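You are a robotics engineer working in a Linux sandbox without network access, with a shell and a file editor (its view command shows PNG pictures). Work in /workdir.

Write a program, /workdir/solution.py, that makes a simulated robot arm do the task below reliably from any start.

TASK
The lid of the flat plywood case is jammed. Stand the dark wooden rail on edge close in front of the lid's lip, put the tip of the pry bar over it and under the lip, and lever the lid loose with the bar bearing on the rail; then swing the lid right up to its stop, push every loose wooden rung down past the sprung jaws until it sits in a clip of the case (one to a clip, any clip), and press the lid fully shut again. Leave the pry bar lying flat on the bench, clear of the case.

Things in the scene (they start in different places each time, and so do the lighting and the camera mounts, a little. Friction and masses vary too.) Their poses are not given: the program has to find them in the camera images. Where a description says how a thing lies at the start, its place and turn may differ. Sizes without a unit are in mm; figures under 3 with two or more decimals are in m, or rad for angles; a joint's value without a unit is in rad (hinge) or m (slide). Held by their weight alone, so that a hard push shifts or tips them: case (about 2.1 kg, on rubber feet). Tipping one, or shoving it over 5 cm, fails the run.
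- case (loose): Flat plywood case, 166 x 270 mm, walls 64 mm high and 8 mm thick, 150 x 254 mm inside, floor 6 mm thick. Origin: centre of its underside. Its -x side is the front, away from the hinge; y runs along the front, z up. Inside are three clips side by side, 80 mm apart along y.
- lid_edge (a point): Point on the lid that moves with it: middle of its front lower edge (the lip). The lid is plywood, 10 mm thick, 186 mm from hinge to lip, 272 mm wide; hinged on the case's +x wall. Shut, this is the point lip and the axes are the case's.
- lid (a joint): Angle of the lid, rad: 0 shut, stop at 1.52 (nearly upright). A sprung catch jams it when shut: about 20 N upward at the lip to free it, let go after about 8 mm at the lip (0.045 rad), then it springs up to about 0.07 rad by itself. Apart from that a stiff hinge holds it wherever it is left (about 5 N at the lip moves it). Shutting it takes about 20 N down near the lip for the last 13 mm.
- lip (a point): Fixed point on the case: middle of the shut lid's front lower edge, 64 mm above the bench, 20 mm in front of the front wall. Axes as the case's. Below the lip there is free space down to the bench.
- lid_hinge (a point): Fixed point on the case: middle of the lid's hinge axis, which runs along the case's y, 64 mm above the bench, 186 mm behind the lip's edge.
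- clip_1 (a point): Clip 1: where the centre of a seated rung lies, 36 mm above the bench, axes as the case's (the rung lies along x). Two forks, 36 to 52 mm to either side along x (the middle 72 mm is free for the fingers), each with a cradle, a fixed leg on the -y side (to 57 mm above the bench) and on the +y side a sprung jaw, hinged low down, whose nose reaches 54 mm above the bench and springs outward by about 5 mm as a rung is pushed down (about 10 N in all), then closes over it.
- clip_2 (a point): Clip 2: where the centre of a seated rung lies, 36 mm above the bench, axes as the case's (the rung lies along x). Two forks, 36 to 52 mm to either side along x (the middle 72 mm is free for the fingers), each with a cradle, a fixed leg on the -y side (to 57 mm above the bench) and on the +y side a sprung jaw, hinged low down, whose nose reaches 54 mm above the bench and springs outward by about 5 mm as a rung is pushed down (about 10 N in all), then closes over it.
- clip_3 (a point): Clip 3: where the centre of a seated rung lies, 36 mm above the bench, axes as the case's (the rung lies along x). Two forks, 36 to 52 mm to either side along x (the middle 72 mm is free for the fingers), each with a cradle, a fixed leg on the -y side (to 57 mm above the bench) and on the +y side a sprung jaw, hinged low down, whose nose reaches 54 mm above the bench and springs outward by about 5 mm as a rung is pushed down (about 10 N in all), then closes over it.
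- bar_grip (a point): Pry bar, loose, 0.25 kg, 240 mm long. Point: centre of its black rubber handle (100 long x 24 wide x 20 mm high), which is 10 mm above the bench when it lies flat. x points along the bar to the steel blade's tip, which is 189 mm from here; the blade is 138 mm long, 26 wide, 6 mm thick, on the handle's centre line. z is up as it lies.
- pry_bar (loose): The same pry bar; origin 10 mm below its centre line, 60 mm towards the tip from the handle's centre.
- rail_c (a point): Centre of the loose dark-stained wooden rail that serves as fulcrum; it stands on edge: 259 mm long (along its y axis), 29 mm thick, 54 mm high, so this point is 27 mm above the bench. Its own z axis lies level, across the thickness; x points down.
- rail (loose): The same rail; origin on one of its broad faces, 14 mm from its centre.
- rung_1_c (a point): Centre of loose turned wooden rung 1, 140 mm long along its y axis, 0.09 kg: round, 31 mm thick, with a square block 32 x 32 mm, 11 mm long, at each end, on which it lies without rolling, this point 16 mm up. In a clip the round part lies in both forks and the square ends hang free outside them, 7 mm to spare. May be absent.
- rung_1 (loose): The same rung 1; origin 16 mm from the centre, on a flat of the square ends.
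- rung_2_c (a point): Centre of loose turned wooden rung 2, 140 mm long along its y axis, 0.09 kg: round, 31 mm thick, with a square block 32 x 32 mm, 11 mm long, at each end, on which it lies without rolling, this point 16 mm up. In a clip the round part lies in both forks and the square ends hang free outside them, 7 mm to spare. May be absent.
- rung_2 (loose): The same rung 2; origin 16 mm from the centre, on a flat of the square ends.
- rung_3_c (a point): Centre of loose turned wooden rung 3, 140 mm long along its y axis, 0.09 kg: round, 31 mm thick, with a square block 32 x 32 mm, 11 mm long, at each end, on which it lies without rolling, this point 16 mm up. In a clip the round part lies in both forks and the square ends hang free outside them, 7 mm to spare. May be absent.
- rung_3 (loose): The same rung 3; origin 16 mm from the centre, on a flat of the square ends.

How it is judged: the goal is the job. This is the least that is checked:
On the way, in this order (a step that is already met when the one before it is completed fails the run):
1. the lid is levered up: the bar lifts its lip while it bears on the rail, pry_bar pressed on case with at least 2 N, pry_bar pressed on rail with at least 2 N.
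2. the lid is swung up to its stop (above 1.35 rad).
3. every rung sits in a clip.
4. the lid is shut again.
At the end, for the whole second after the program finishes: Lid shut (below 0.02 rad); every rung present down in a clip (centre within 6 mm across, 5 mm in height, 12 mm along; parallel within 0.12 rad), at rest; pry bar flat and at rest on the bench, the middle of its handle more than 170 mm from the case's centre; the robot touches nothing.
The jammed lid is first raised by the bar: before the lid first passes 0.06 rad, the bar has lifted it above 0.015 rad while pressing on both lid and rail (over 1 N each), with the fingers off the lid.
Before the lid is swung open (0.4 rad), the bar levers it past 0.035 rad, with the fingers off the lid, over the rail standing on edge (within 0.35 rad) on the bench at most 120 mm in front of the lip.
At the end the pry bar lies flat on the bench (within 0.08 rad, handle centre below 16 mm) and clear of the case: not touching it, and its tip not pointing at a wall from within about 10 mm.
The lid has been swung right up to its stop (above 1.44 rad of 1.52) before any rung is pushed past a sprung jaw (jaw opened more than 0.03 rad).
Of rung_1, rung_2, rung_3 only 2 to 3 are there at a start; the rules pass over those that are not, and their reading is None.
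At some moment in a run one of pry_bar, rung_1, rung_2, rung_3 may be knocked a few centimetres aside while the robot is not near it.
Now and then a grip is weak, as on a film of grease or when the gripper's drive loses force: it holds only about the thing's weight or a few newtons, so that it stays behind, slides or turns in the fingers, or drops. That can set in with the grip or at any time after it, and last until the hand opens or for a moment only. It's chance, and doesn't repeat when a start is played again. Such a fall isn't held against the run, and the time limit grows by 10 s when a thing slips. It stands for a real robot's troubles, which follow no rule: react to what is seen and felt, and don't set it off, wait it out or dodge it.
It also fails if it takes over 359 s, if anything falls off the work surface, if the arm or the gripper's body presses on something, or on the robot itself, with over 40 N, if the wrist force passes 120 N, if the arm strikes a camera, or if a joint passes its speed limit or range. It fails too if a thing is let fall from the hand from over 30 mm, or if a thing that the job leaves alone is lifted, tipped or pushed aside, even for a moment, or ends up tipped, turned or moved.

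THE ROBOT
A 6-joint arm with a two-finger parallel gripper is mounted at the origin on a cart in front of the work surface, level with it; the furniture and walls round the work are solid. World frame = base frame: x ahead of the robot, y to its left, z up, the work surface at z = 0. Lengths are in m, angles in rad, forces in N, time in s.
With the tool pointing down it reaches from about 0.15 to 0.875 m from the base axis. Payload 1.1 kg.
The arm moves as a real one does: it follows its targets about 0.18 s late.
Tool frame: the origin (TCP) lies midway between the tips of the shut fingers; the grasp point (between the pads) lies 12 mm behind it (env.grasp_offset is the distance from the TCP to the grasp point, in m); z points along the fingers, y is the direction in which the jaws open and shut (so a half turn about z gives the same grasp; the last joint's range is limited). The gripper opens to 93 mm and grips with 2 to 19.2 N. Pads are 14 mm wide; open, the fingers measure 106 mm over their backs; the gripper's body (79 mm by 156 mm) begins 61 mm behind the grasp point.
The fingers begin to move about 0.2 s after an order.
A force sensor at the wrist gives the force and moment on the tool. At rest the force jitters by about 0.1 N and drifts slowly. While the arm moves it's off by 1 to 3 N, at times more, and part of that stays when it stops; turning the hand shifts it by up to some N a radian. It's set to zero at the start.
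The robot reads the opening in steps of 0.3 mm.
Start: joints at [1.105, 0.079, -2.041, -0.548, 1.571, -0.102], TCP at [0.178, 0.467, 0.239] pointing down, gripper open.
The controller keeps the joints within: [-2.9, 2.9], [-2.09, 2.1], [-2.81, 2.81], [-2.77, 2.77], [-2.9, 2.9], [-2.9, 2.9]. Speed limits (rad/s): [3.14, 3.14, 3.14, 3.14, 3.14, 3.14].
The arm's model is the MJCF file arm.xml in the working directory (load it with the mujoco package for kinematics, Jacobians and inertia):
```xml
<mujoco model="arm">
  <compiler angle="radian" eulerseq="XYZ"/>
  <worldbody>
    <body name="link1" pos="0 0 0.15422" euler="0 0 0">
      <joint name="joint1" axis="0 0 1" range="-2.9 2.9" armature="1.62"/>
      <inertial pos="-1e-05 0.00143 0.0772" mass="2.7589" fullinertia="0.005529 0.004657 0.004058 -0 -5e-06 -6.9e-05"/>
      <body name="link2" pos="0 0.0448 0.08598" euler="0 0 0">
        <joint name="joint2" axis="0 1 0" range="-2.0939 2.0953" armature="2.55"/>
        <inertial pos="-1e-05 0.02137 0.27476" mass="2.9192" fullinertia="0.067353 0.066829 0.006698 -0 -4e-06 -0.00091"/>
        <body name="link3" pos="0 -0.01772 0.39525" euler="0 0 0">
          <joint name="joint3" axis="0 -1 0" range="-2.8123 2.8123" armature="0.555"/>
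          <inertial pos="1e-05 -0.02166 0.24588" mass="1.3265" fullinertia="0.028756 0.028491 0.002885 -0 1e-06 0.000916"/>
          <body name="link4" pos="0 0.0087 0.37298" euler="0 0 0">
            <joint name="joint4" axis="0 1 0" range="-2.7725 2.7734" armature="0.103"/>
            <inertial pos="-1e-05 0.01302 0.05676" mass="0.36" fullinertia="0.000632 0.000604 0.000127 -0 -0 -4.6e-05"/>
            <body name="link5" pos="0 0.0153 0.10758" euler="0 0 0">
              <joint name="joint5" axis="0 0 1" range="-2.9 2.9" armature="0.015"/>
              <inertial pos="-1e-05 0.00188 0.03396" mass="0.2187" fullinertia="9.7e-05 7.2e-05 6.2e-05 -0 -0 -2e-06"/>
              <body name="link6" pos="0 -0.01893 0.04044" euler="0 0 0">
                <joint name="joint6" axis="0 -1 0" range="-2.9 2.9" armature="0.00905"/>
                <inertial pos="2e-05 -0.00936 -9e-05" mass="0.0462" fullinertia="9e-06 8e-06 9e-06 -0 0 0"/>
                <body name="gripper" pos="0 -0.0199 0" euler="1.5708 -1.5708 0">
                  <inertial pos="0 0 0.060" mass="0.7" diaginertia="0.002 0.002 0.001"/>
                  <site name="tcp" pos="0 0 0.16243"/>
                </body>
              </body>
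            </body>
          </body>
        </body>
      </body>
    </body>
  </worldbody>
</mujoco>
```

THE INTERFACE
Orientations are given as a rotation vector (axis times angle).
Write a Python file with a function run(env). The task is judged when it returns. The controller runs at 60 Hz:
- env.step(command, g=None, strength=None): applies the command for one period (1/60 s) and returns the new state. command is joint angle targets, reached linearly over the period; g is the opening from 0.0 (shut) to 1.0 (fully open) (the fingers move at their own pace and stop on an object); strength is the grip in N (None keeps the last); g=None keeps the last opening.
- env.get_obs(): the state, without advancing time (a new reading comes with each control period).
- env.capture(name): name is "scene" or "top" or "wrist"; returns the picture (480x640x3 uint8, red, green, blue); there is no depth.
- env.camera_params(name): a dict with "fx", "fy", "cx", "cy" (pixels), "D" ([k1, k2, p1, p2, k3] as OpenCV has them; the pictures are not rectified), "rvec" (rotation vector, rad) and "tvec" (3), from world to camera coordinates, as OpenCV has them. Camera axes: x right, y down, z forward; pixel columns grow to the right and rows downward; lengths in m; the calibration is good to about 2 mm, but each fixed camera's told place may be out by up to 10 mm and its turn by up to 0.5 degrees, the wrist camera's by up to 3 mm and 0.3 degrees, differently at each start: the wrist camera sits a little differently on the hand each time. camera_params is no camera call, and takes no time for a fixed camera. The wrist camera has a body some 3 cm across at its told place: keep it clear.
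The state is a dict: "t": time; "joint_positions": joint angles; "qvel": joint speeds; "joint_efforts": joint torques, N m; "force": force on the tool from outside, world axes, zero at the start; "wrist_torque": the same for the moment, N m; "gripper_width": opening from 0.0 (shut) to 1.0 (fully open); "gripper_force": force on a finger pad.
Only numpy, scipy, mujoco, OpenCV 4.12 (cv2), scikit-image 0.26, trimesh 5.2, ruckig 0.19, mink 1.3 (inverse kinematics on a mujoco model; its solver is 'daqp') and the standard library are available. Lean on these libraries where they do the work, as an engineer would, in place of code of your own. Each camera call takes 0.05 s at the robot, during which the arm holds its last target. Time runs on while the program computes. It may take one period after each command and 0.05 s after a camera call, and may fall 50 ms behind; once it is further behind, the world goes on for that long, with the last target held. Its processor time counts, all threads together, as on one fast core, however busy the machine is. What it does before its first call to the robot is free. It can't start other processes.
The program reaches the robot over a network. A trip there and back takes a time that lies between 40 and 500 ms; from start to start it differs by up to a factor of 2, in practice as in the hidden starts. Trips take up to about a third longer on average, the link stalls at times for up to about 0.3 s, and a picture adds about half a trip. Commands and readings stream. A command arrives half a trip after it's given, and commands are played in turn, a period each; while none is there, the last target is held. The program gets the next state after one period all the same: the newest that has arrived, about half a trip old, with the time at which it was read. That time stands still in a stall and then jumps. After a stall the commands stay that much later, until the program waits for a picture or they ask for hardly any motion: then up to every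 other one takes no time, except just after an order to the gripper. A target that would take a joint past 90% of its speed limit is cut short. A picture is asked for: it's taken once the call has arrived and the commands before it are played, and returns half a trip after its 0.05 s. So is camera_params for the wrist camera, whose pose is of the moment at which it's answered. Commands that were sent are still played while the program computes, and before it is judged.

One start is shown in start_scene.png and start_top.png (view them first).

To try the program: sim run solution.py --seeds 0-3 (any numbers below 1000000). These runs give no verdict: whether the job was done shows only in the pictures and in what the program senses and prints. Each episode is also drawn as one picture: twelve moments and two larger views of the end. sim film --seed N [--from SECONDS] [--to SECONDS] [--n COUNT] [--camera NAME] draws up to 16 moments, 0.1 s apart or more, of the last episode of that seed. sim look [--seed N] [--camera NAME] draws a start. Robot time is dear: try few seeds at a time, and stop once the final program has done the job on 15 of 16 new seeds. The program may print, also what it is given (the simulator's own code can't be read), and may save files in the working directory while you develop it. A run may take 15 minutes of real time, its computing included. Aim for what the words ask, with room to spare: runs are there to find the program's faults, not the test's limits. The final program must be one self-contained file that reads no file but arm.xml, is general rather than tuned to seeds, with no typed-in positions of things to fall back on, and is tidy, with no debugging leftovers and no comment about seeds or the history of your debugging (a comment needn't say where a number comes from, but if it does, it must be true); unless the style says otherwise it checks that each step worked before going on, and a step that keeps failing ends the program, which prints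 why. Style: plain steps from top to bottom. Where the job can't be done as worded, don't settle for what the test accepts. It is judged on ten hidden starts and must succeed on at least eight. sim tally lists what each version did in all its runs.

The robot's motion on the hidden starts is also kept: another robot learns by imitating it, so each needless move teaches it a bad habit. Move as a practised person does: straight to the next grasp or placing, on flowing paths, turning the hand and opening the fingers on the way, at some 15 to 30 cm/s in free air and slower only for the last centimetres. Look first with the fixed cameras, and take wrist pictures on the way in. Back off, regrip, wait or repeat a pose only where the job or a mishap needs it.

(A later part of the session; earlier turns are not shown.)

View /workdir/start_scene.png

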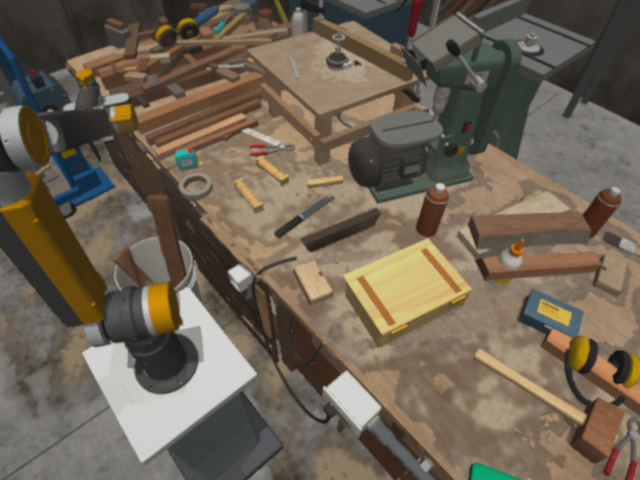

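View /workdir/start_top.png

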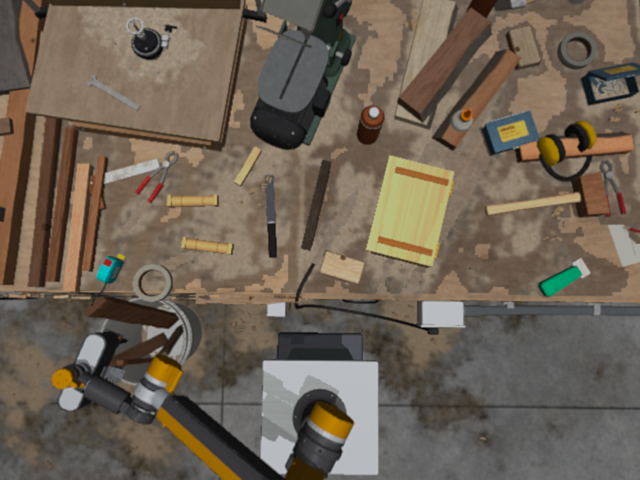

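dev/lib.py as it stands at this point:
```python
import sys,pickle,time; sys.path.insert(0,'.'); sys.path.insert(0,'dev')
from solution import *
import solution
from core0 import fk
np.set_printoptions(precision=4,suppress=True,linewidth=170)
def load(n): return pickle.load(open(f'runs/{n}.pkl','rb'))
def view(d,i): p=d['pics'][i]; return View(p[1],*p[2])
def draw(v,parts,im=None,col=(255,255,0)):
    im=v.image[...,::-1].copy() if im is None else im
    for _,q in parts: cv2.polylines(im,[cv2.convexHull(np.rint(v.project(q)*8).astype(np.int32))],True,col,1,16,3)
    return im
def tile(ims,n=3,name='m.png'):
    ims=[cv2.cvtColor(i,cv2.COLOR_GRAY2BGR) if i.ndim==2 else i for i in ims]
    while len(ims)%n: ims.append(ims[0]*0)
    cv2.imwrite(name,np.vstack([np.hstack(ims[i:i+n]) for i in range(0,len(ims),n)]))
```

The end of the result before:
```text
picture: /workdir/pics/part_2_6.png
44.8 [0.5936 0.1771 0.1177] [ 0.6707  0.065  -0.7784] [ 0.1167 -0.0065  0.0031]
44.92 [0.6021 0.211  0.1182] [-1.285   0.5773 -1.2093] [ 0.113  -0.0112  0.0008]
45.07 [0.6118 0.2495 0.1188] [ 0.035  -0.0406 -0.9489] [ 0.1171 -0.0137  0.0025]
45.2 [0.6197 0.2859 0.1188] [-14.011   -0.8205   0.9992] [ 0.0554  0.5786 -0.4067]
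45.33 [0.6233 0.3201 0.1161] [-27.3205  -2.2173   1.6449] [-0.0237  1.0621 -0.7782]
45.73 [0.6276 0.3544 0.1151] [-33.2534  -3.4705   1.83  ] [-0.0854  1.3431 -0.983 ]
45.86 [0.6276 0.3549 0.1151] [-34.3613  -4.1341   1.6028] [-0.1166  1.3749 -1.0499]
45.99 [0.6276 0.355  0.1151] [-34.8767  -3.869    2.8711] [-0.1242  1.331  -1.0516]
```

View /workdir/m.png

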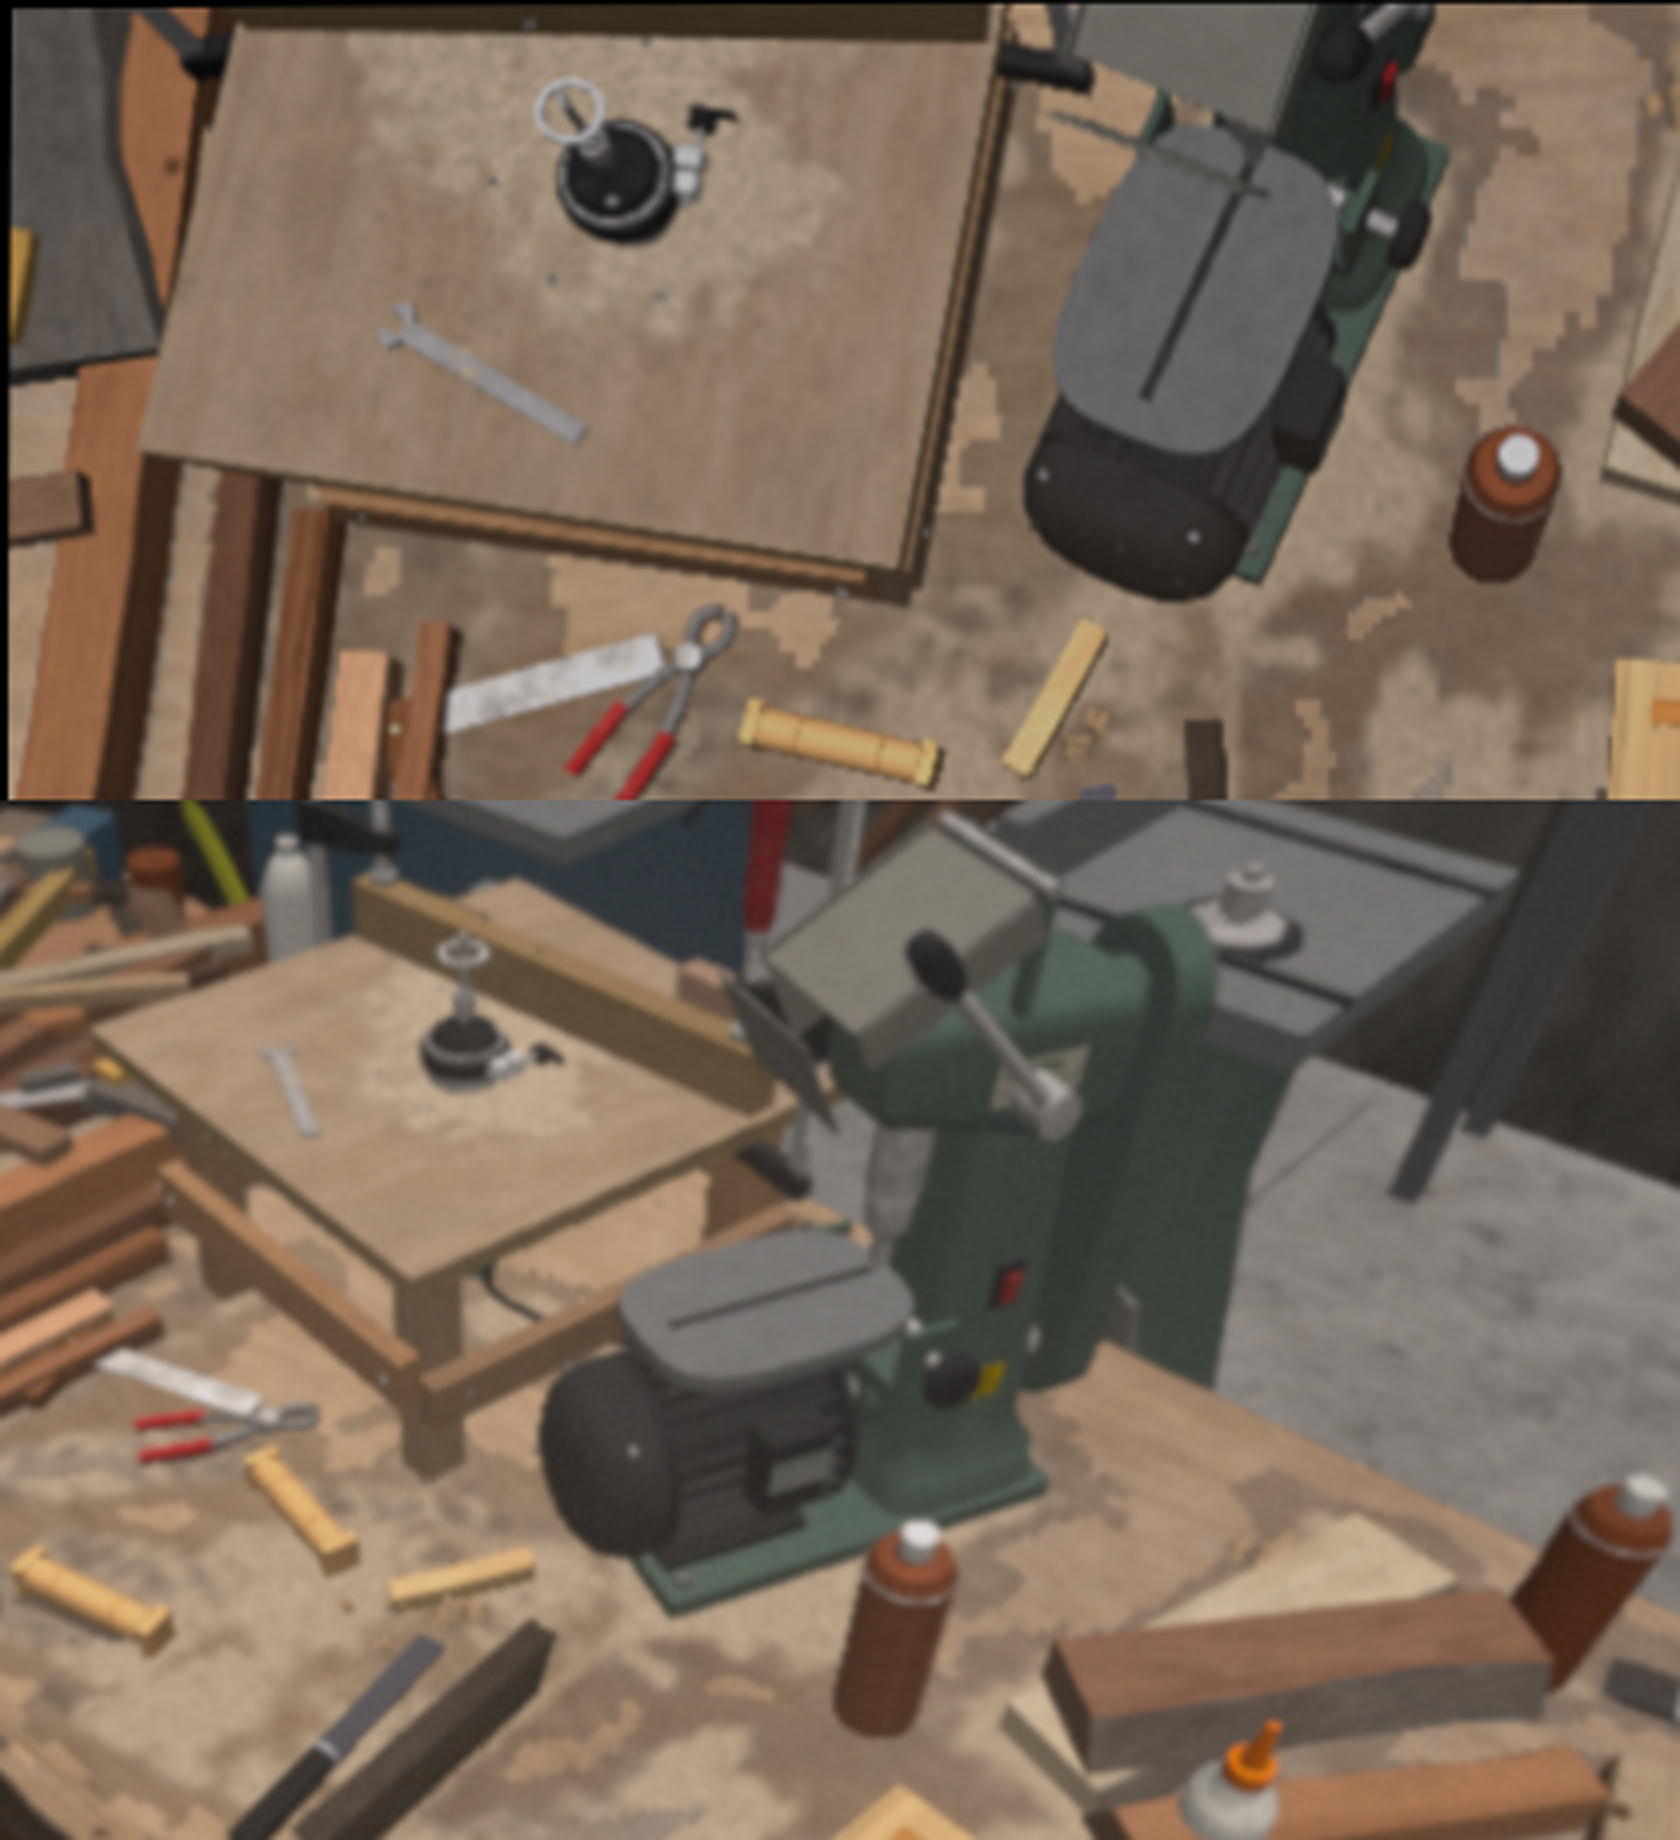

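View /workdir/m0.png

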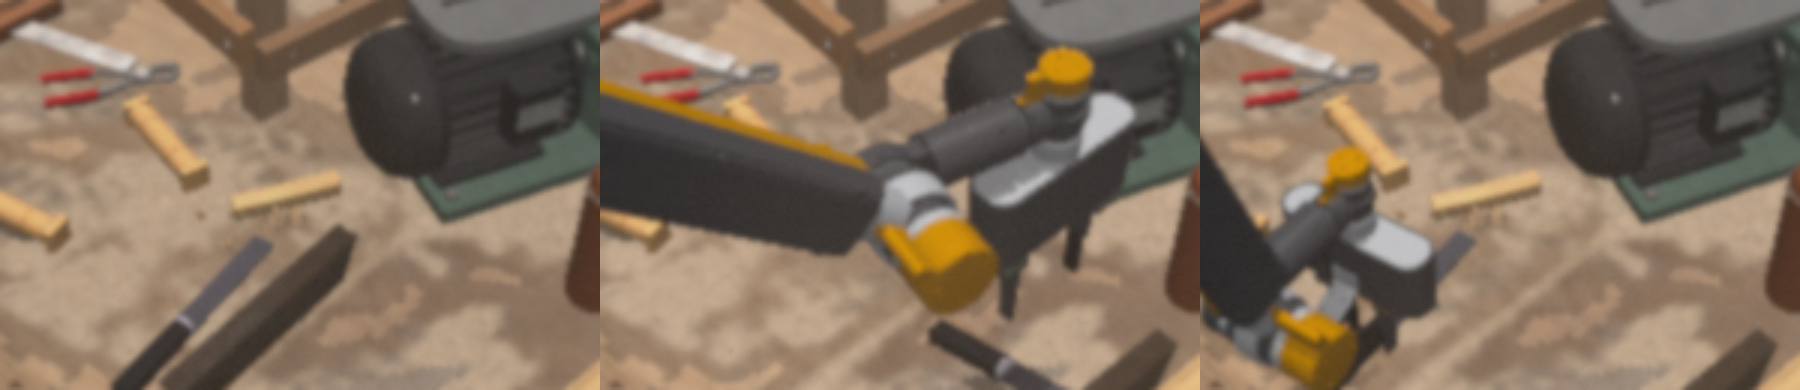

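```bash
cd /workdir && sim film --seed 6 --from 26 --to 34.5 --n 16 --camera top
```

```text
picture: /workdir/pics/part_3_6.png
```

View /workdir/pics/part_3_6.png

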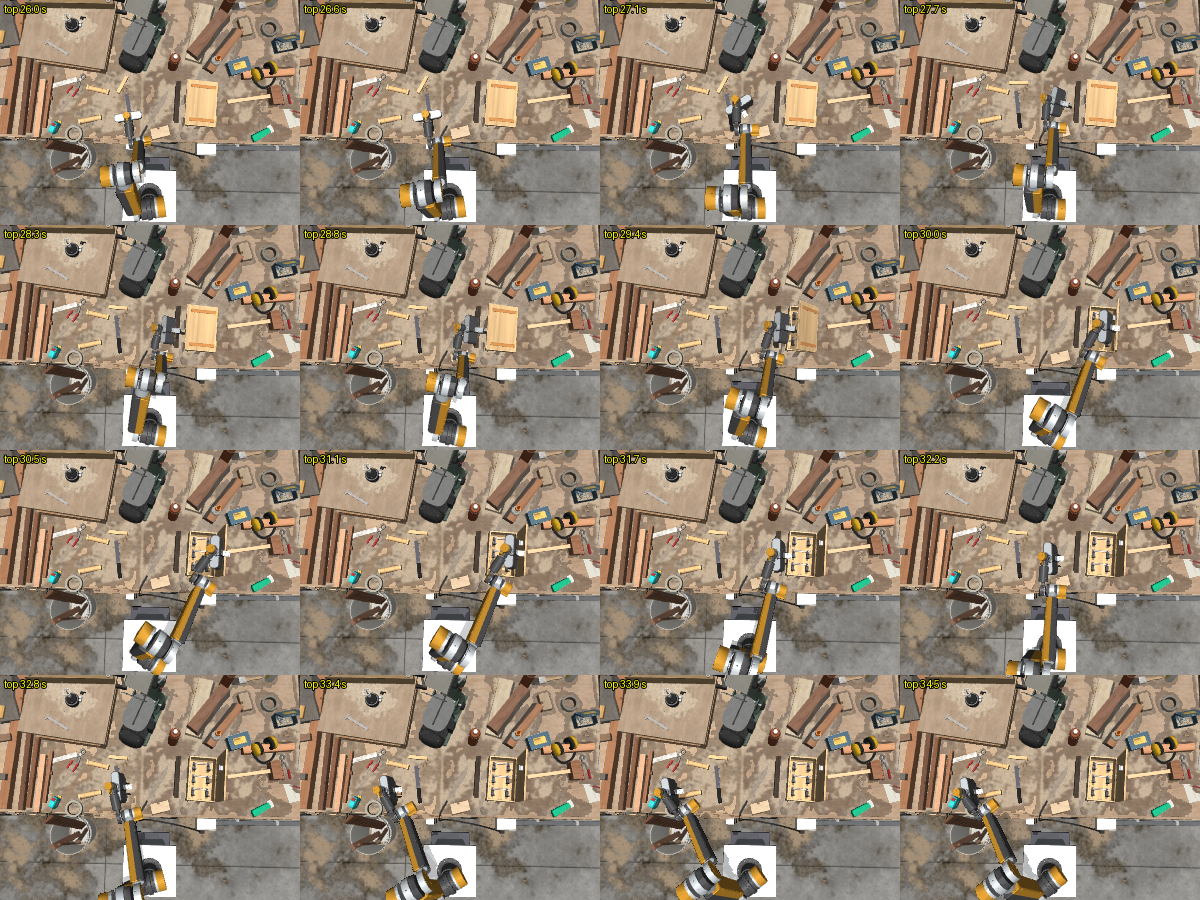

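```bash
cd /workdir && sim film --seed 6 --from 26.2 --to 27.4 --n 12 --camera wrist; python - <<'E'
import sys; sys.path.insert(0,'dev')
from lib import *
d=load(34248)
for l in d['log']:
    if 25.9<l[2]['t']<27.4 : print(round(l[2]['t'],2),l[0],fk(l[2]['joint_positions'])[0],l[2]['force'],round(l[2]['gripper_width']*93,1))
E
```

View /workdir/pics/part_4_6.png

```text
picture: /workdir/pics/part_4_6.png
25.92 [0.4583 0.1266 0.0035 0.1794 0.    ] [0.4589 0.1269 0.0039] [ 0.4457 -0.2848  0.021 ] 37.9
25.93 [0.4583 0.1266 0.0036 0.1794 0.    ] [0.4589 0.1269 0.0039] [ 0.2812 -0.1071 -0.0869] 37.9
25.95 [0.4583 0.1266 0.0038 0.1794 0.    ] [0.4589 0.1269 0.0038] [ 0.1931 -0.2132  0.0472] 37.9
25.97 [0.4583 0.1266 0.0042 0.1794 0.    ] [0.4589 0.1269 0.0038] [ 0.3645 -0.3005  0.1104] 37.9
25.98 [0.4583 0.1266 0.0047 0.1794 0.    ] [0.4589 0.1269 0.0038] [ 0.3653 -0.2547  0.2575] 37.9
25.99 [0.4583 0.1266 0.0054 0.1794 0.    ] [0.4589 0.1269 0.0038] [ 0.2283 -0.1341  0.2238] 37.9
26.02 [0.4583 0.1266 0.0063 0.1794 0.    ] [0.4589 0.1268 0.0038] [ 0.256  -0.2619  0.0495] 37.9
26.03 [0.4583 0.1266 0.0074 0.1794 0.    ] [0.4589 0.1268 0.0038] [ 0.0992 -0.1739  0.2442] 37.9
26.05 [0.4583 0.1266 0.0089 0.1794 0.    ] [0.4589 0.1268 0.0038] [ 0.2343 -0.281   0.1457] 37.9
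26.07 [0.4583 0.1266 0.0106 0.1794 0.    ] [0.4589 0.1268 0.0038] [ 0.052  -0.2359  0.1703] 37.9
26.08 [0.4583 0.1266 0.0126 0.1794 0.    ] [0.4589 0.1268 0.0038] [ 0.2121 -0.1695  0.1534] 37.9
26.1 [0.4583 0.1266 0.0149 0.1794 0.    ] [0.4589 0.1268 0.0038] [ 0.1791 -0.3983  0.109 ] 37.9
26.11 [0.4583 0.1266 0.0175 0.1794 0.    ] [0.4589 0.1268 0.0038] [ 0.1565 -0.4319  0.0387] 37.9
26.13 [0.4583 0.1266 0.0203 0.1794 0.    ] [0.4588 0.1268 0.0037] [ 0.155  -0.1807  0.2182] 37.9
26.15 [0.4583 0.1266 0.0234 0.1794 0.    ] [0.4588 0.1268 0.0037] [ 0.2387 -0.3265  0.0732] 37.9
26.17 [0.4583 0.1266 0.0266 0.1794 0.    ] [0.4586 0.1268 0.0036] [ 0.4533 -0.3683  0.0077] 37.9
26.18 [0.4583 0.1266 0.0301 0.1794 0.    ] [0.4585 0.1268 0.0035] [ 0.598  -0.2938 -0.2817] 37.9
26.2 [0.4583 0.1266 0.0337 0.1794 0.    ] [0.4582 0.1267 0.0035] [ 0.4161 -0.1184 -0.0498] 37.9
26.22 [0.4583 0.1266 0.0374 0.1794 0.    ] [0.458  0.1267 0.0035] [ 0.4173 -0.1325 -0.1936] 37.9
26.23 [0.4583 0.1266 0.0412 0.1794 0.    ] [0.4577 0.1267 0.0037] [ 0.4493 -0.2945 -0.3722] 37.9
26.25 [0.4583 0.1266 0.045  0.1794 0.    ] [0.4575 0.1266 0.0041] [ 0.7437 -0.4194 -0.3656] 37.9
26.27 [0.4583 0.1266 0.0489 0.1794 0.    ] [0.4574 0.1266 0.0047] [ 0.7451 -0.8341 -0.6145] 37.9
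26.28 [0.4583 0.1266 0.0527 0.1794 0.    ] [0.4573 0.1266 0.0055] [ 0.2022 -0.7167 -0.6022] 37.9
26.3 [0.4583 0.1266 0.0565 0.1795 0.    ] [0.4572 0.1266 0.0066] [-0.0576 -0.2835 -0.7717] 37.9
26.32 [0.4584 0.1266 0.0602 0.1796 0.0001] [0.4571 0.1266 0.0079] [-0.1124  0.1598 -1.3905] 37.9
26.33 [0.4584 0.1265 0.0638 0.1801 0.0005] [0.4571 0.1266 0.0094] [ 0.3178  0.117  -1.3841] 37.9
26.35 [0.4584 0.1263 0.0672 0.1811 0.0011] [0.4571 0.1266 0.0112] [ 0.1942 -0.213  -1.9306] 37.9
26.37 [0.4585 0.1259 0.0705 0.1826 0.0021] [0.4572 0.1266 0.0133] [ 0.3278  0.0775 -1.9951] 37.9
26.38 [0.4586 0.1255 0.0736 0.1849 0.0037] [0.4572 0.1266 0.0155] [-0.2862  0.0799 -1.3086] 37.9
26.4 [0.4588 0.1248 0.0764 0.1881 0.0059] [0.4573 0.1266 0.018 ] [ 0.1118  0.1272 -1.6362] 37.9
26.42 [0.459  0.1239 0.0789 0.1924 0.0088] [0.4574 0.1266 0.0206] [ 0.3639  0.3079 -1.0334] 37.9
26.43 [0.4593 0.1228 0.0812 0.1978 0.0125] [0.4574 0.1266 0.0234] [-0.1038  0.4344 -1.4712] 37.9
26.45 [0.4596 0.1214 0.0832 0.2046 0.0171] [0.4575 0.1266 0.0264] [ 0.169  -0.5547 -1.0819] 37.9
26.46 [0.46   0.1197 0.085  0.2126 0.0225] [0.4576 0.1266 0.0279] [-0.1225 -0.191  -0.7622] 37.9
26.48 [0.4605 0.1177 0.0865 0.222  0.0289] [0.4577 0.1267 0.0311] [-0.5502 -0.5643 -0.2718] 37.9
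26.5 [0.461  0.1155 0.0877 0.2327 0.0361] [0.4579 0.1267 0.0361] [ 0.0884 -0.0388 -0.5173] 37.9
26.51 [0.4616 0.113  0.0886 0.2446 0.0442] [0.4579 0.1267 0.0378] [ 0.1847 -0.1     0.0229] 37.9
26.53 [0.4623 0.1103 0.0894 0.2579 0.0532] [0.4578 0.1267 0.0429] [ 0.473  -0.3792  0.0332] 37.9
26.55 [0.463  0.1073 0.0899 0.2724 0.0631] [0.4577 0.1266 0.0462] [-0.25   -0.5326  0.1816] 37.9
26.57 [0.4638 0.104  0.0903 0.2883 0.0738] [0.4576 0.1265 0.0496] [ 0.6835 -0.3505 -0.0241] 37.9
26.57 [0.4647 0.1004 0.0906 0.3054 0.0854] [0.4576 0.1265 0.0512] [ 0.4592 -0.2015  0.0021] 37.9
26.6 [0.4656 0.0966 0.0908 0.3236 0.0978] [0.4575 0.1262 0.0561] [ 0.0396 -0.4823  0.3748] 37.9
26.62 [0.4665 0.0926 0.091  0.3427 0.1108] [0.4576 0.1259 0.0593] [-0.4325  0.1281  0.0822] 37.6
26.63 [0.4675 0.0885 0.0911 0.3627 0.1243] [0.4577 0.1255 0.0624] [0.1781 0.6564 0.395 ] 35.8
26.65 [0.4686 0.0842 0.0912 0.3834 0.1384] [0.4579 0.125  0.0654] [ 0.2273  0.4677 -0.2477] 33.1
26.67 [0.4696 0.0798 0.0914 0.4046 0.1527] [0.4581 0.1243 0.0682] [-0.4916  0.2283 -0.013 ] 29.8
26.68 [0.4707 0.0753 0.0915 0.4261 0.1673] [0.4583 0.1235 0.0708] [-0.2575  0.8108  0.6324] 25.9
26.7 [0.4718 0.0708 0.0916 0.4478 0.1821] [0.4586 0.1224 0.0733] [-0.1231  0.7262  1.0445] 21.9
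26.72 [0.4729 0.0662 0.0918 0.4696 0.1968] [0.459  0.1212 0.0755] [0.0686 0.6981 0.6895] 17.4
26.73 [0.474  0.0617 0.0919 0.4914 0.2116] [0.4594 0.1197 0.0775] [0.1777 0.5231 0.2178] 12.9
26.75 [0.4751 0.0571 0.092  0.5132 0.2264] [0.4598 0.1179 0.0793] [0.2255 0.8132 0.904 ] 9.0
26.77 [0.4762 0.0526 0.0921 0.535  0.2412] [0.4603 0.116  0.0808] [0.0016 0.8345 1.8767] 6.3
26.78 [0.4772 0.0481 0.0923 0.5568 0.256 ] [0.4609 0.1138 0.0822] [0.037  1.2795 1.6035] 4.5
26.79 [0.4783 0.0435 0.0924 0.5786 0.2708] [0.4612 0.1126 0.0828] [-0.1031  0.5163  1.6296] 3.9
26.82 [0.4794 0.039  0.0925 0.6004 0.2855] [0.4621 0.1087 0.0844] [0.1081 0.7296 0.9327] 2.1
26.83 [0.4805 0.0345 0.0927 0.6221 0.3003] [0.4629 0.1058 0.0853] [-0.5091 -0.0231  1.5056] 1.5
26.85 [0.4816 0.0299 0.0928 0.6439 0.3151] [0.4636 0.1027 0.0861] [-0.696  -0.844   1.3675] 1.2
26.87 [0.4827 0.0254 0.0929 0.6657 0.3299] [0.4645 0.0994 0.0867] [-0.3767 -0.739   0.6574] 0.9
26.88 [0.4838 0.0209 0.0931 0.6875 0.3447] [0.4653 0.0959 0.0873] [ 0.6917 -0.7108  0.0957] 0.6
26.89 [0.4849 0.0163 0.0932 0.7093 0.3595] [0.4658 0.0941 0.0875] [ 1.1196 -0.1708 -0.2128] 0.6
26.92 [0.486  0.0118 0.0933 0.7311 0.3743] [0.4672 0.0884 0.0882] [ 0.3089 -0.5908 -1.0304] 0.6
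26.93 [0.4871 0.0073 0.0935 0.7529 0.389 ] [0.4682 0.0845 0.0888] [-0.1905 -0.1473 -0.7721] 0.6
26.95 [0.4882 0.0027 0.0936 0.7747 0.4038] [0.4693 0.0805 0.0894] [ 1.3187 -0.0914 -1.2039] 0.6
26.97 [ 0.4892 -0.0018  0.0937  0.7965  0.4186] [0.4705 0.0764 0.0899] [ 0.6876  0.3835 -1.1321] 0.6
26.98 [ 0.4903 -0.0063  0.0939  0.8183  0.4334] [0.4716 0.0723 0.0904] [-0.4038  0.0097 -0.1598] 0.6
27.0 [ 0.4914 -0.0109  0.094   0.8401  0.4482] [0.4727 0.068  0.0908] [ 0.3705  0.3676 -0.7755] 0.6
27.02 [ 0.4925 -0.0154  0.0941  0.8619  0.463 ] [0.4738 0.0638 0.0912] [ 0.7326  0.2367 -0.4536] 0.6
27.03 [ 0.4936 -0.02    0.0943  0.8837  0.4777] [0.4749 0.0594 0.0915] [ 0.0558  0.2022 -0.033 ] 0.6
27.05 [ 0.4947 -0.0245  0.0944  0.9055  0.4925] [0.476  0.0551 0.0917] [ 1.2886  0.7515 -0.0207] 0.6
27.07 [ 0.4958 -0.029   0.0945  0.9273  0.5073] [0.477  0.0507 0.092 ] [-0.077  -0.2975  0.2024] 0.6
27.08 [ 0.4969 -0.0336  0.0946  0.949   0.5221] [0.4781 0.0462 0.0922] [ 0.713  -0.1239  0.6363] 0.6
27.1 [ 0.498  -0.0381  0.0948  0.9708  0.5369] [0.4791 0.0418 0.0923] [-0.0465  1.4159 -0.2799] 0.6
27.12 [ 0.4991 -0.0426  0.0949  0.9926  0.5517] [0.4802 0.0373 0.0925] [0.7871 1.8572 0.4199] 0.6
27.13 [ 0.5002 -0.0472  0.095   1.0144  0.5664] [0.4812 0.0328 0.0927] [ 1.1849  1.1117 -0.0854] 0.6
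27.15 [ 0.5013 -0.0517  0.0952  1.0362  0.5812] [0.4822 0.0284 0.0928] [ 1.1073  1.4966 -0.0314] 0.6
27.17 [ 0.5023 -0.0562  0.0953  1.058   0.596 ] [0.4833 0.0239 0.0929] [1.1485 0.3303 0.6126] 0.6
27.18 [ 0.5034 -0.0608  0.0954  1.0798  0.6108] [0.4838 0.0216 0.093 ] [ 1.5111 -0.1148  0.2539] 0.6
27.2 [ 0.5045 -0.0653  0.0956  1.1016  0.6256] [0.4853 0.0148 0.0932] [-0.4213 -1.1869 -0.5324] 0.6
27.22 [ 0.5056 -0.0698  0.0957  1.1234  0.6404] [0.4864 0.0103 0.0934] [-0.3926 -1.1498 -0.25  ] 0.6
27.23 [ 0.5067 -0.0744  0.0958  1.1452  0.6552] [0.4874 0.0058 0.0935] [-0.3689 -1.5155  0.3086] 0.6
27.25 [ 0.5078 -0.0789  0.096   1.167   0.6699] [0.4885 0.0013 0.0936] [-0.4429 -0.9539  0.8416] 0.6
27.27 [ 0.5089 -0.0834  0.0961  1.1888  0.6847] [ 0.4895 -0.0033  0.0938] [-0.4937 -0.5399  0.744 ] 0.6
27.28 [ 0.51   -0.088   0.0962  1.2106  0.6995] [ 0.4906 -0.0078  0.0939] [-0.4185 -0.3786  0.7945] 0.6
27.29 [ 0.5111 -0.0925  0.0964  1.2324  0.7143] [ 0.4911 -0.0101  0.094 ] [-0.0176 -0.8271  0.4546] 0.6
27.31 [ 0.5122 -0.097   0.0965  1.2541  0.7291] [ 0.4922 -0.0146  0.0941] [-0.2856 -0.3656  0.8131] 0.6
27.33 [ 0.5133 -0.1015  0.0966  1.2757  0.7437] [ 0.4938 -0.0214  0.0943] [-0.535  -0.9744  1.3195] 0.6
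27.35 [ 0.5143 -0.106   0.0968  1.297   0.7581] [ 0.4949 -0.0259  0.0944] [-0.2726 -2.4801  0.4255] 0.6
27.37 [ 0.5154 -0.1103  0.0969  1.3178  0.7722] [ 0.4958 -0.0305  0.0944] [-0.9351 -1.386  -0.5387] 0.6
27.38 [ 0.5164 -0.1145  0.097   1.3379  0.7859] [ 0.4968 -0.035   0.0945] [-1.929  -0.3961 -0.3058] 0.6
```

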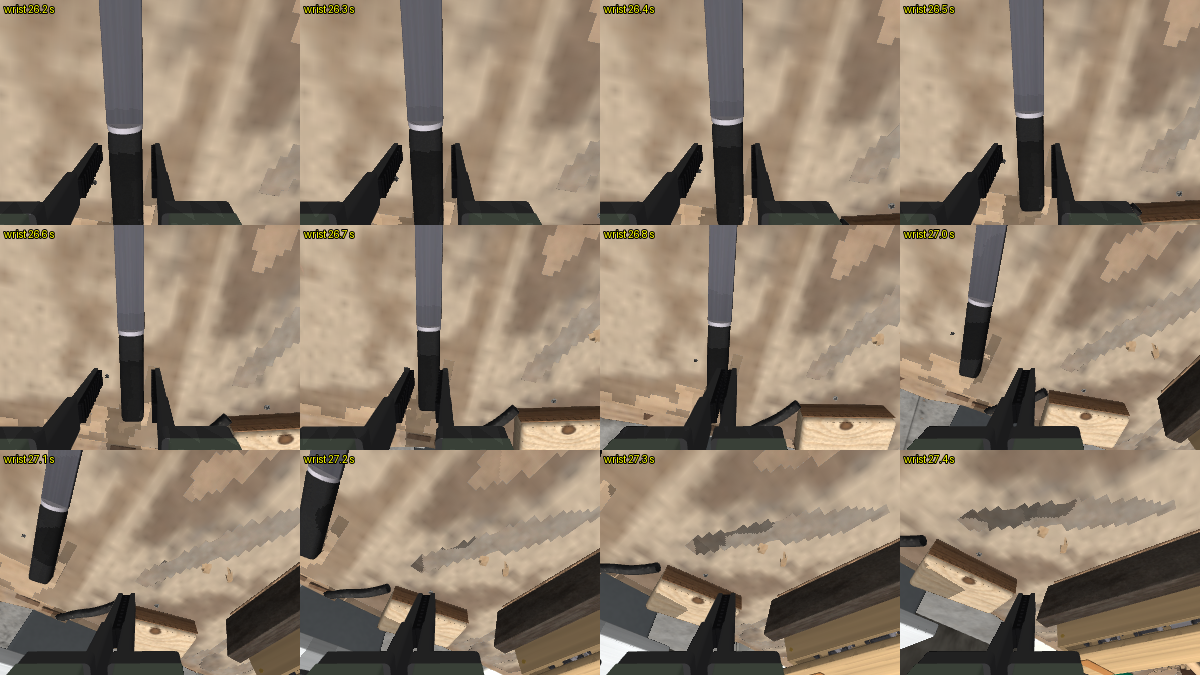

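```bash
cd /workdir && cat > dev/t18.py <<'E'
from lib import *
d=load(34248); a,b=view(d,1),view(d,2)
def tri(p,q):
    A=np.zeros((3,3));B=np.zeros(3)
    for v,px in((a,p),(b,q)):
        r=v.axes@np.linalg.solve(v.K,[*px,1]); r/=np.linalg.norm(r); M=np.eye(3)-np.outer(r,r); A+=M;B+=M@v.centre
    x=np.linalg.solve(A,B); return x,a.project(x)-p
f=lambda x,y:(x/4-.4,y/4-.4); g=lambda x,y:(200+x/4-.4,(y-800)/4-.4)
print('NR',tri(f(897,568),g(415,1278))); print('NL',tri(f(140,452),g(95,1030)))
print('cap',tri(f(1518,452),g(921,1532))); print('slot',tri(f(1146,398),g(670,1327))); print('base',tri(f(1262,580),g(673,1615))); print('screw',tri(f(1193,537),g(633,1450)))
print('stretcher',tri(f(863,577),g(415,1362)))
print(a.centre,b.centre)
w=view(d,16); l=d['pics'][16][3]; p,R=fk(l['joint_positions'])[:2]; print('cam in tool',R.T@(w.centre-p))
L=pickle.load(open('data/looks.pkl','rb'))
def mk(k): im,c=L[k]; return View(im,c,*camera_pose(c))
out={}
for s in range(128):
    B=Bench(mk(('top',s)),mk(('scene',s))); out[s]=B
pickle.dump(out,open('data/benches.pkl','wb'))
R=np.array([[s,*r] for s,B in out.items() for r in B.rungs])
print(np.percentile(R[:,1:],[0,5,25,50,75,90,95,100],axis=0))
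for n in('rail','bar','case'): print(n,np.percentile([getattr(B,n) for B in out.values()],[0,5,50,95,100],axis=0))
E
python dev/t18.py
```

```text
NR (array([0.6893, 0.245 , 0.2683]), array([ 0.1022, -0.1259]))
NL (array([0.7498, 0.7006, 0.2675]), array([ 0.2093, -0.263 ]))
cap (array([ 0.7955, -0.1286,  0.1973]), array([-0.4606,  0.4413]))
slot (array([0.8095, 0.1054, 0.2351]), array([-0.5101,  0.5727]))
base (array([0.7592, 0.0363, 0.0275]), array([-0.5744,  0.6428]))
screw (array([0.7407, 0.0765, 0.1802]), array([-0.2577,  0.2907]))
stretcher (array([0.7209, 0.2893, 0.1546]), array([ 1.019, -1.239]))
[0.3404 0.0001 1.3975] [ 0.0142 -0.4942  0.9525]
cam in tool [ 0.0703  0.0179 -0.1403]
[[ 0.3391  0.2602 -1.6022]
 [ 0.3625  0.2841 -1.5725]
 [ 0.4174  0.3195 -1.4517]
 [ 0.4897  0.3419 -1.2363]
 [ 0.5774  0.3682  1.3686]
 [ 0.6107  0.383   1.4786]
 [ 0.6218  0.3945  1.5184]
 [ 0.6447  0.42    1.5514]]
rail [[ 0.4748  0.0221 -0.3901]
 [ 0.4938  0.033  -0.2983]
 [ 0.5467  0.0769 -0.0339]
 [ 0.599   0.1316  0.1776]
 [ 0.6124  0.1395  0.3804]]
bar [[ 0.3682  0.1197 -0.4478]
 [ 0.3888  0.141  -0.2638]
 [ 0.4321  0.1954  0.0098]
 [ 0.5031  0.2456  0.2253]
 [ 0.5256  0.2736  0.3554]]
case [[ 0.4678 -0.3079 -1.8149]
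 [ 0.4923 -0.2882 -1.7994]
 [ 0.5543 -0.2304 -1.5803]
 [ 0.5885 -0.1713 -1.3351]
 [ 0.6016 -0.1547 -1.3271]]
```

```bash
cd /workdir && cat > dev/t19.py <<'E'
from lib import *
d=load(34248); a=view(d,1)
Bs=pickle.load(open('data/benches.pkl','rb'))
P0,P1=np.array([.6893,.245]),np.array([.7498,.7006]); t=(P1-P0)/np.linalg.norm(P1-P0); n=np.array([t[1],-t[0]])
body=box((-.0395,.0395),(-.078,.078),(-.073,-.125))
for l in d['log'][-50::6]:
    p,R=fk(l[2]['joint_positions'])[:2]; c=body@R.T+p; print(((c[:,:2]-P0)@n).max(),l[2]['force'][0])
def Rh(yaw,pitch,roll): return turn(yaw,0)@Rotation.from_rotvec([roll,0,0]).as_matrix()@turn(0,pitch)*[1,-1,-1]
need=[]
for s,B in Bs.items():
    m=0
    for r in B.rungs:
        g=grasp_of(RUNG,np.r_[r[:2],nearest_turn(r[2],np.pi/2)])
        for roll in np.arange(0,.8,.02):
            c=body@Rh(g[3],g[4],-roll).T+g[:3]
            if ((c[:,:2]-P0)@n).max()<-.006: break
        m=max(m,roll)
    need.append((round(m,2),s))
print([x for x in sorted(need) if x[0]>0])
# bird's eye map
S=1500
im=np.full((900,1500,3),255,np.uint8); X=lambda p:np.rint(np.stack([(0.55-p[...,1])*S,(0.88-p[...,0])*S],-1)).astype(np.int32)
yy,xx=np.meshgrid(0.55-np.arange(1500)/S,0.88-np.arange(900)/S)
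im=sample(a.image[...,::-1].copy(),a.project(np.stack([xx,yy,0*xx+.12],-1)))
for s,B in Bs.items():
    cv2.polylines(im,[X(world(B.rail,[[-.1295,0,0],[.1295,0,0]]))],False,(255,255,0),1)
    c=world(B.rail,[.07,0,0]); cv2.circle(im,tuple(map(int,X(c))),3,(0,0,255),-1)
    for r in B.rungs: cv2.circle(im,tuple(map(int,X(r))),3,(0,255,0),-1)
cv2.line(im,tuple(map(int,X(P0))),tuple(map(int,X(P1))),(0,0,255),2)
for x in np.arange(.3,.9,.1): cv2.putText(im,'%.1f'%x,(0,int((0.88-x)*S)),0,.6,(255,255,255)); cv2.line(im,(0,int((0.88-x)*S)),(1500,int((0.88-x)*S)),(200,200,200))
cv2.imwrite('m.png',im)
L=pickle.load(open('data/looks.pkl','rb')); T=[]
for s in range(12):
    i,c=L['top',s]; v=View(i,c,*camera_pose(c)); m=cv2.resize(v.image[90:170,20:340,::-1],None,fx=2,fy=2)
    q=(v.project(np.array([[*P0,.268],[*P1,.268]]))-[20,90]+.25)*2
    for k in q: cv2.circle(m,tuple(map(int,k)),2,(0,0,255),-1)
    T.append(m)
tile(T,3,'m0.png')
E
python dev/t19.py
```

View /workdir/m.png

View /workdir/m0.png

```text
0.00032631010171357583 -1.0049540558979335
0.003848860857115838 0.03497843501767947
0.007370101904623155 -0.10917207460247239
0.007940318114957049 -20.105634878174275
0.008137754061768487 -29.082362907749005
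0.008438283626780046 -33.25337587555481
0.008456305806709828 -34.016171518729145
0.008463059389295317 -34.07117813814137
0.00848824669545576 -37.24077137003526
[(np.float64(0.02), 18), (np.float64(0.02), 24), (np.float64(0.02), 49), (np.float64(0.04), 115), (np.float64(0.06), 9), (np.float64(0.06), 35), (np.float64(0.06), 63), (np.float64(0.06), 71), (np.float64(0.08), 61), (np.float64(0.08), 84), (np.float64(0.08), 127), (np.float64(0.1), 123), (np.float64(0.12), 106), (np.float64(0.14), 25), (np.float64(0.14), 66), (np.float64(0.2), 21), (np.float64(0.2), 110), (np.float64(0.22), 6), (np.float64(0.22), 125), (np.float64(0.24), 62), (np.float64(0.26), 48), (np.float64(0.28), 74), (np.float64(0.3), 29), (np.float64(0.34), 80), (np.float64(0.34), 96), (np.float64(0.36), 114), (np.float64(0.38), 117), (np.float64(0.4), 126), (np.float64(0.48), 116)]
```

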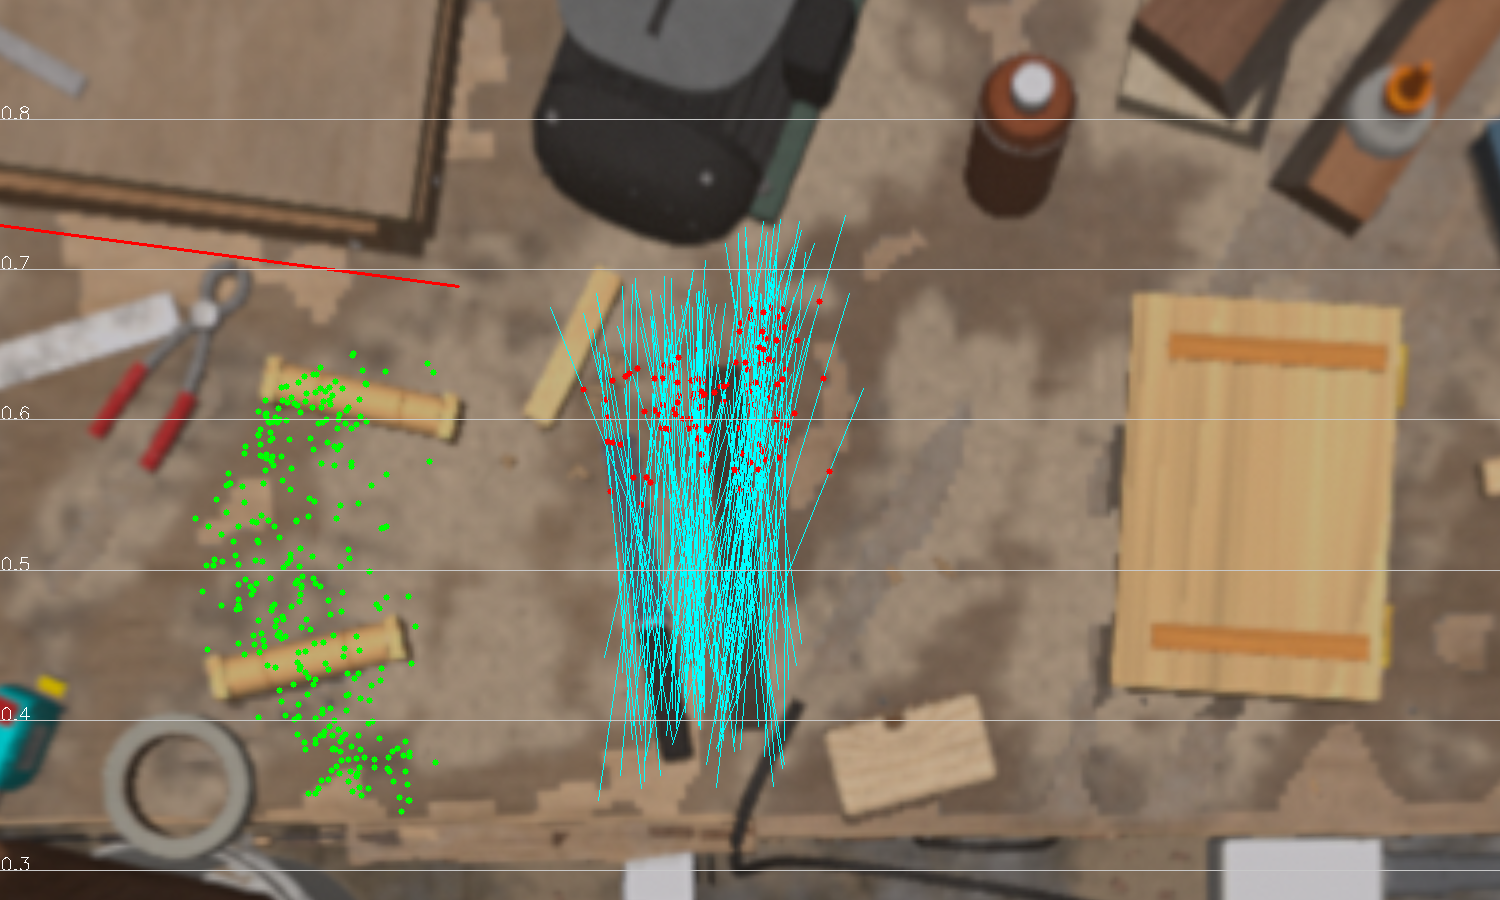

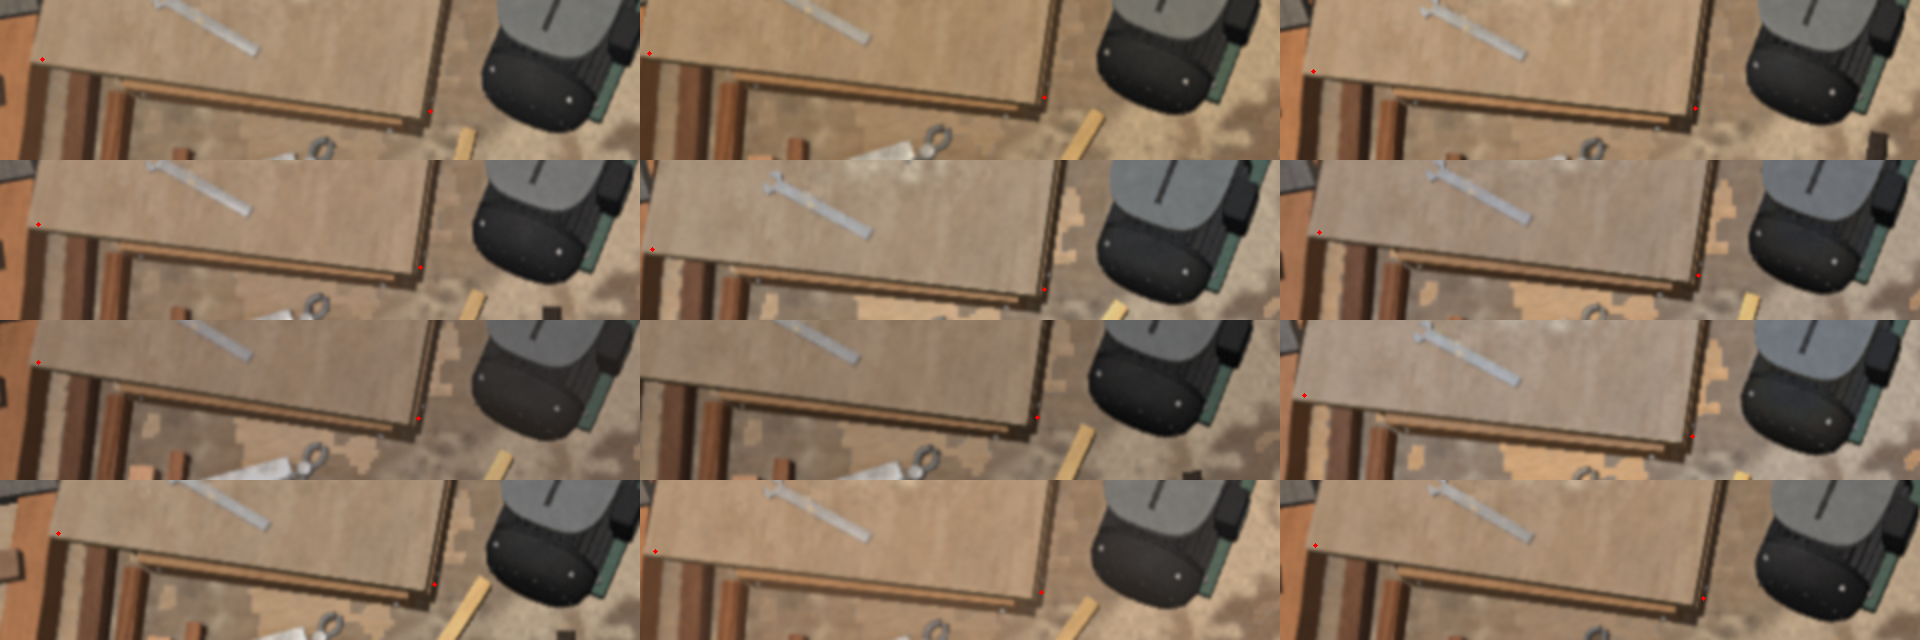

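```bash
cd /workdir && cat > dev/t20.py <<'E'
from lib import *
Bs=pickle.load(open('data/benches.pkl','rb'))
for s,c in {10:(0.5586,-0.2544),4:(0.5631,-0.2206),19:(0.5872,-0.22),5:(0.5673,-0.1772),6:(0.557,-0.3098),7:(0.5227,-0.2637)}.items(): print(s,np.array(c)-Bs[s].case[:2])
def boxd(p,corner,yaw,h,sx,sy):
    q=local([*corner,yaw],p); d=np.stack([np.maximum(-q[:,0],q[:,0]-sx),np.maximum(-q[:,1],q[:,1]-sy),q[:,2]-h],1)
    return (np.linalg.norm(np.maximum(d,0),axis=1)+np.minimum(d.max(1),0)).min()
def cand(p):
    d=np.stack([np.linalg.norm(p[:,:2]-[.792,-.127],axis=1)-.034,p[:,2]-.2],1); return (np.linalg.norm(np.maximum(d,0),axis=1)+np.minimum(d.max(1),0)).min()
body=np.vstack([box(np.linspace(-.0395,.0395,9),np.linspace(-.078,.078,17),(-.073,-.1,-.125)),box((.055,.085),(.003,.033),(-.125,-.155))])
def clear(poses):
    P=np.vstack([body@(turn(h[3],h[4])*[1,-1,-1]).T+h[:3] for h in poses])
    return boxd(P,(.697,.244),-.132,.268,.5,.5),boxd(P,(.699,.075),-.42,.24,.5,.19),cand(P)
line=lambda *k:np.vstack([np.linspace(a,b,15) for a,b in zip(k,k[1:])])
res={}
for s,B in Bs.items():
    ph={}
    ph['railtake']=line(viewpoint(RAIL,B.rail),grasp_of(RAIL,B.rail))
    out=local(B.case,[*B.rail_place()[:2],0])[1]; along=np.clip(np.clip(out,-.09,.09)-out,-.04,.04)*np.sin(B.rail_place()[2]-B.case[2])
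    ph['railput']=line(grasp_of(RAIL,beside(B.rail,along,0),.01),grasp_of(RAIL,beside(B.rail_place(),along,0),.01))
    B.rail=B.rail_place()
    ph['bar']=line(grasp_of(RAIL,beside(B.rail,along,0),.07),viewpoint(BAR,B.bar),grasp_of(BAR,B.bar))
    ph['lever']=line(grasp_of(BAR,B.bar,.08),lever_pose(B,0,0,.035,.032),lever_pose(B,0,0),lever_pose(B,0,.27))
    back=np.r_[turn(B.case[2])@[-.8,0,.6],0,0]
    ph['swing']=line(lifting_pose(B.case,.03)+.07*back,*[lifting_pose(B.case,a) for a in np.linspace(.03,1.52,6)])
    R=sorted(B.rungs,key=lambda r:-r[0]); k=[lifting_pose(B.case,1.52)]
    for r,y in zip(R,CLIPS_Y):
        r=np.r_[r[:2],nearest_turn(r[2],B.case[2]+np.pi)]; k+=[viewpoint(RUNG,r),grasp_of(RUNG,r,.09),B.clip_grasp(y,HOVER),B.clip_grasp(y),B.clip_grasp(y,.12)]
    ph['rungs']=line(*k); ph['shut']=line(k[-1],hand_at(B.case,0,0,.275,np.pi),pressing_pose(B.case,1.5),pressing_pose(B.case,.7),pressing_pose(B.case,0))
    for n,p in ph.items():
        for o,c in zip(('table','motor','can'),clear(p)): res.setdefault((n,o),[]).append((int(c*1000),s))
for k,v in res.items():
    w=[x for x in sorted(v) if x[0]<15]
    if w: print(k,w)
E
python dev/t20.py
```

```text
10 [ 0.0059 -0.0086]
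4 [-0.0033 -0.0088]
19 [ 0.0152 -0.0005]
5 [ 0.0052 -0.0128]
6 [ 0.0095 -0.0178]
7 [ 0.0117 -0.0142]
('railput', 'can') [(11, 10)]
('bar', 'motor') [(13, 114), (14, 101)]
('lever', 'motor') [(-14, 89), (-14, 100), (-6, 52), (-5, 4), (2, 112), (3, 119), (4, 72), (5, 94), (7, 51), (10, 28), (10, 47), (11, 77), (11, 79), (12, 0), (14, 83)]
('rungs', 'table') [(-26, 116), (-20, 126), (-19, 114), (-17, 117), (-14, 80), (-13, 96), (-10, 29), (-9, 125), (-8, 48), (-6, 62), (-6, 74), (-3, 6), (-2, 110), (-1, 21), (3, 35), (3, 66), (4, 25), (4, 115), (6, 61), (6, 63), (6, 106), (7, 18), (7, 123), (7, 127), (8, 84), (9, 9), (9, 71), (12, 33), (13, 20), (13, 24), (13, 49), (14, 43), (14, 99)]
('rungs', 'can') [(3, 115), (8, 96), (9, 66), (14, 48)]
('shut', 'can') [(3, 115), (9, 66), (10, 96), (14, 48)]
```

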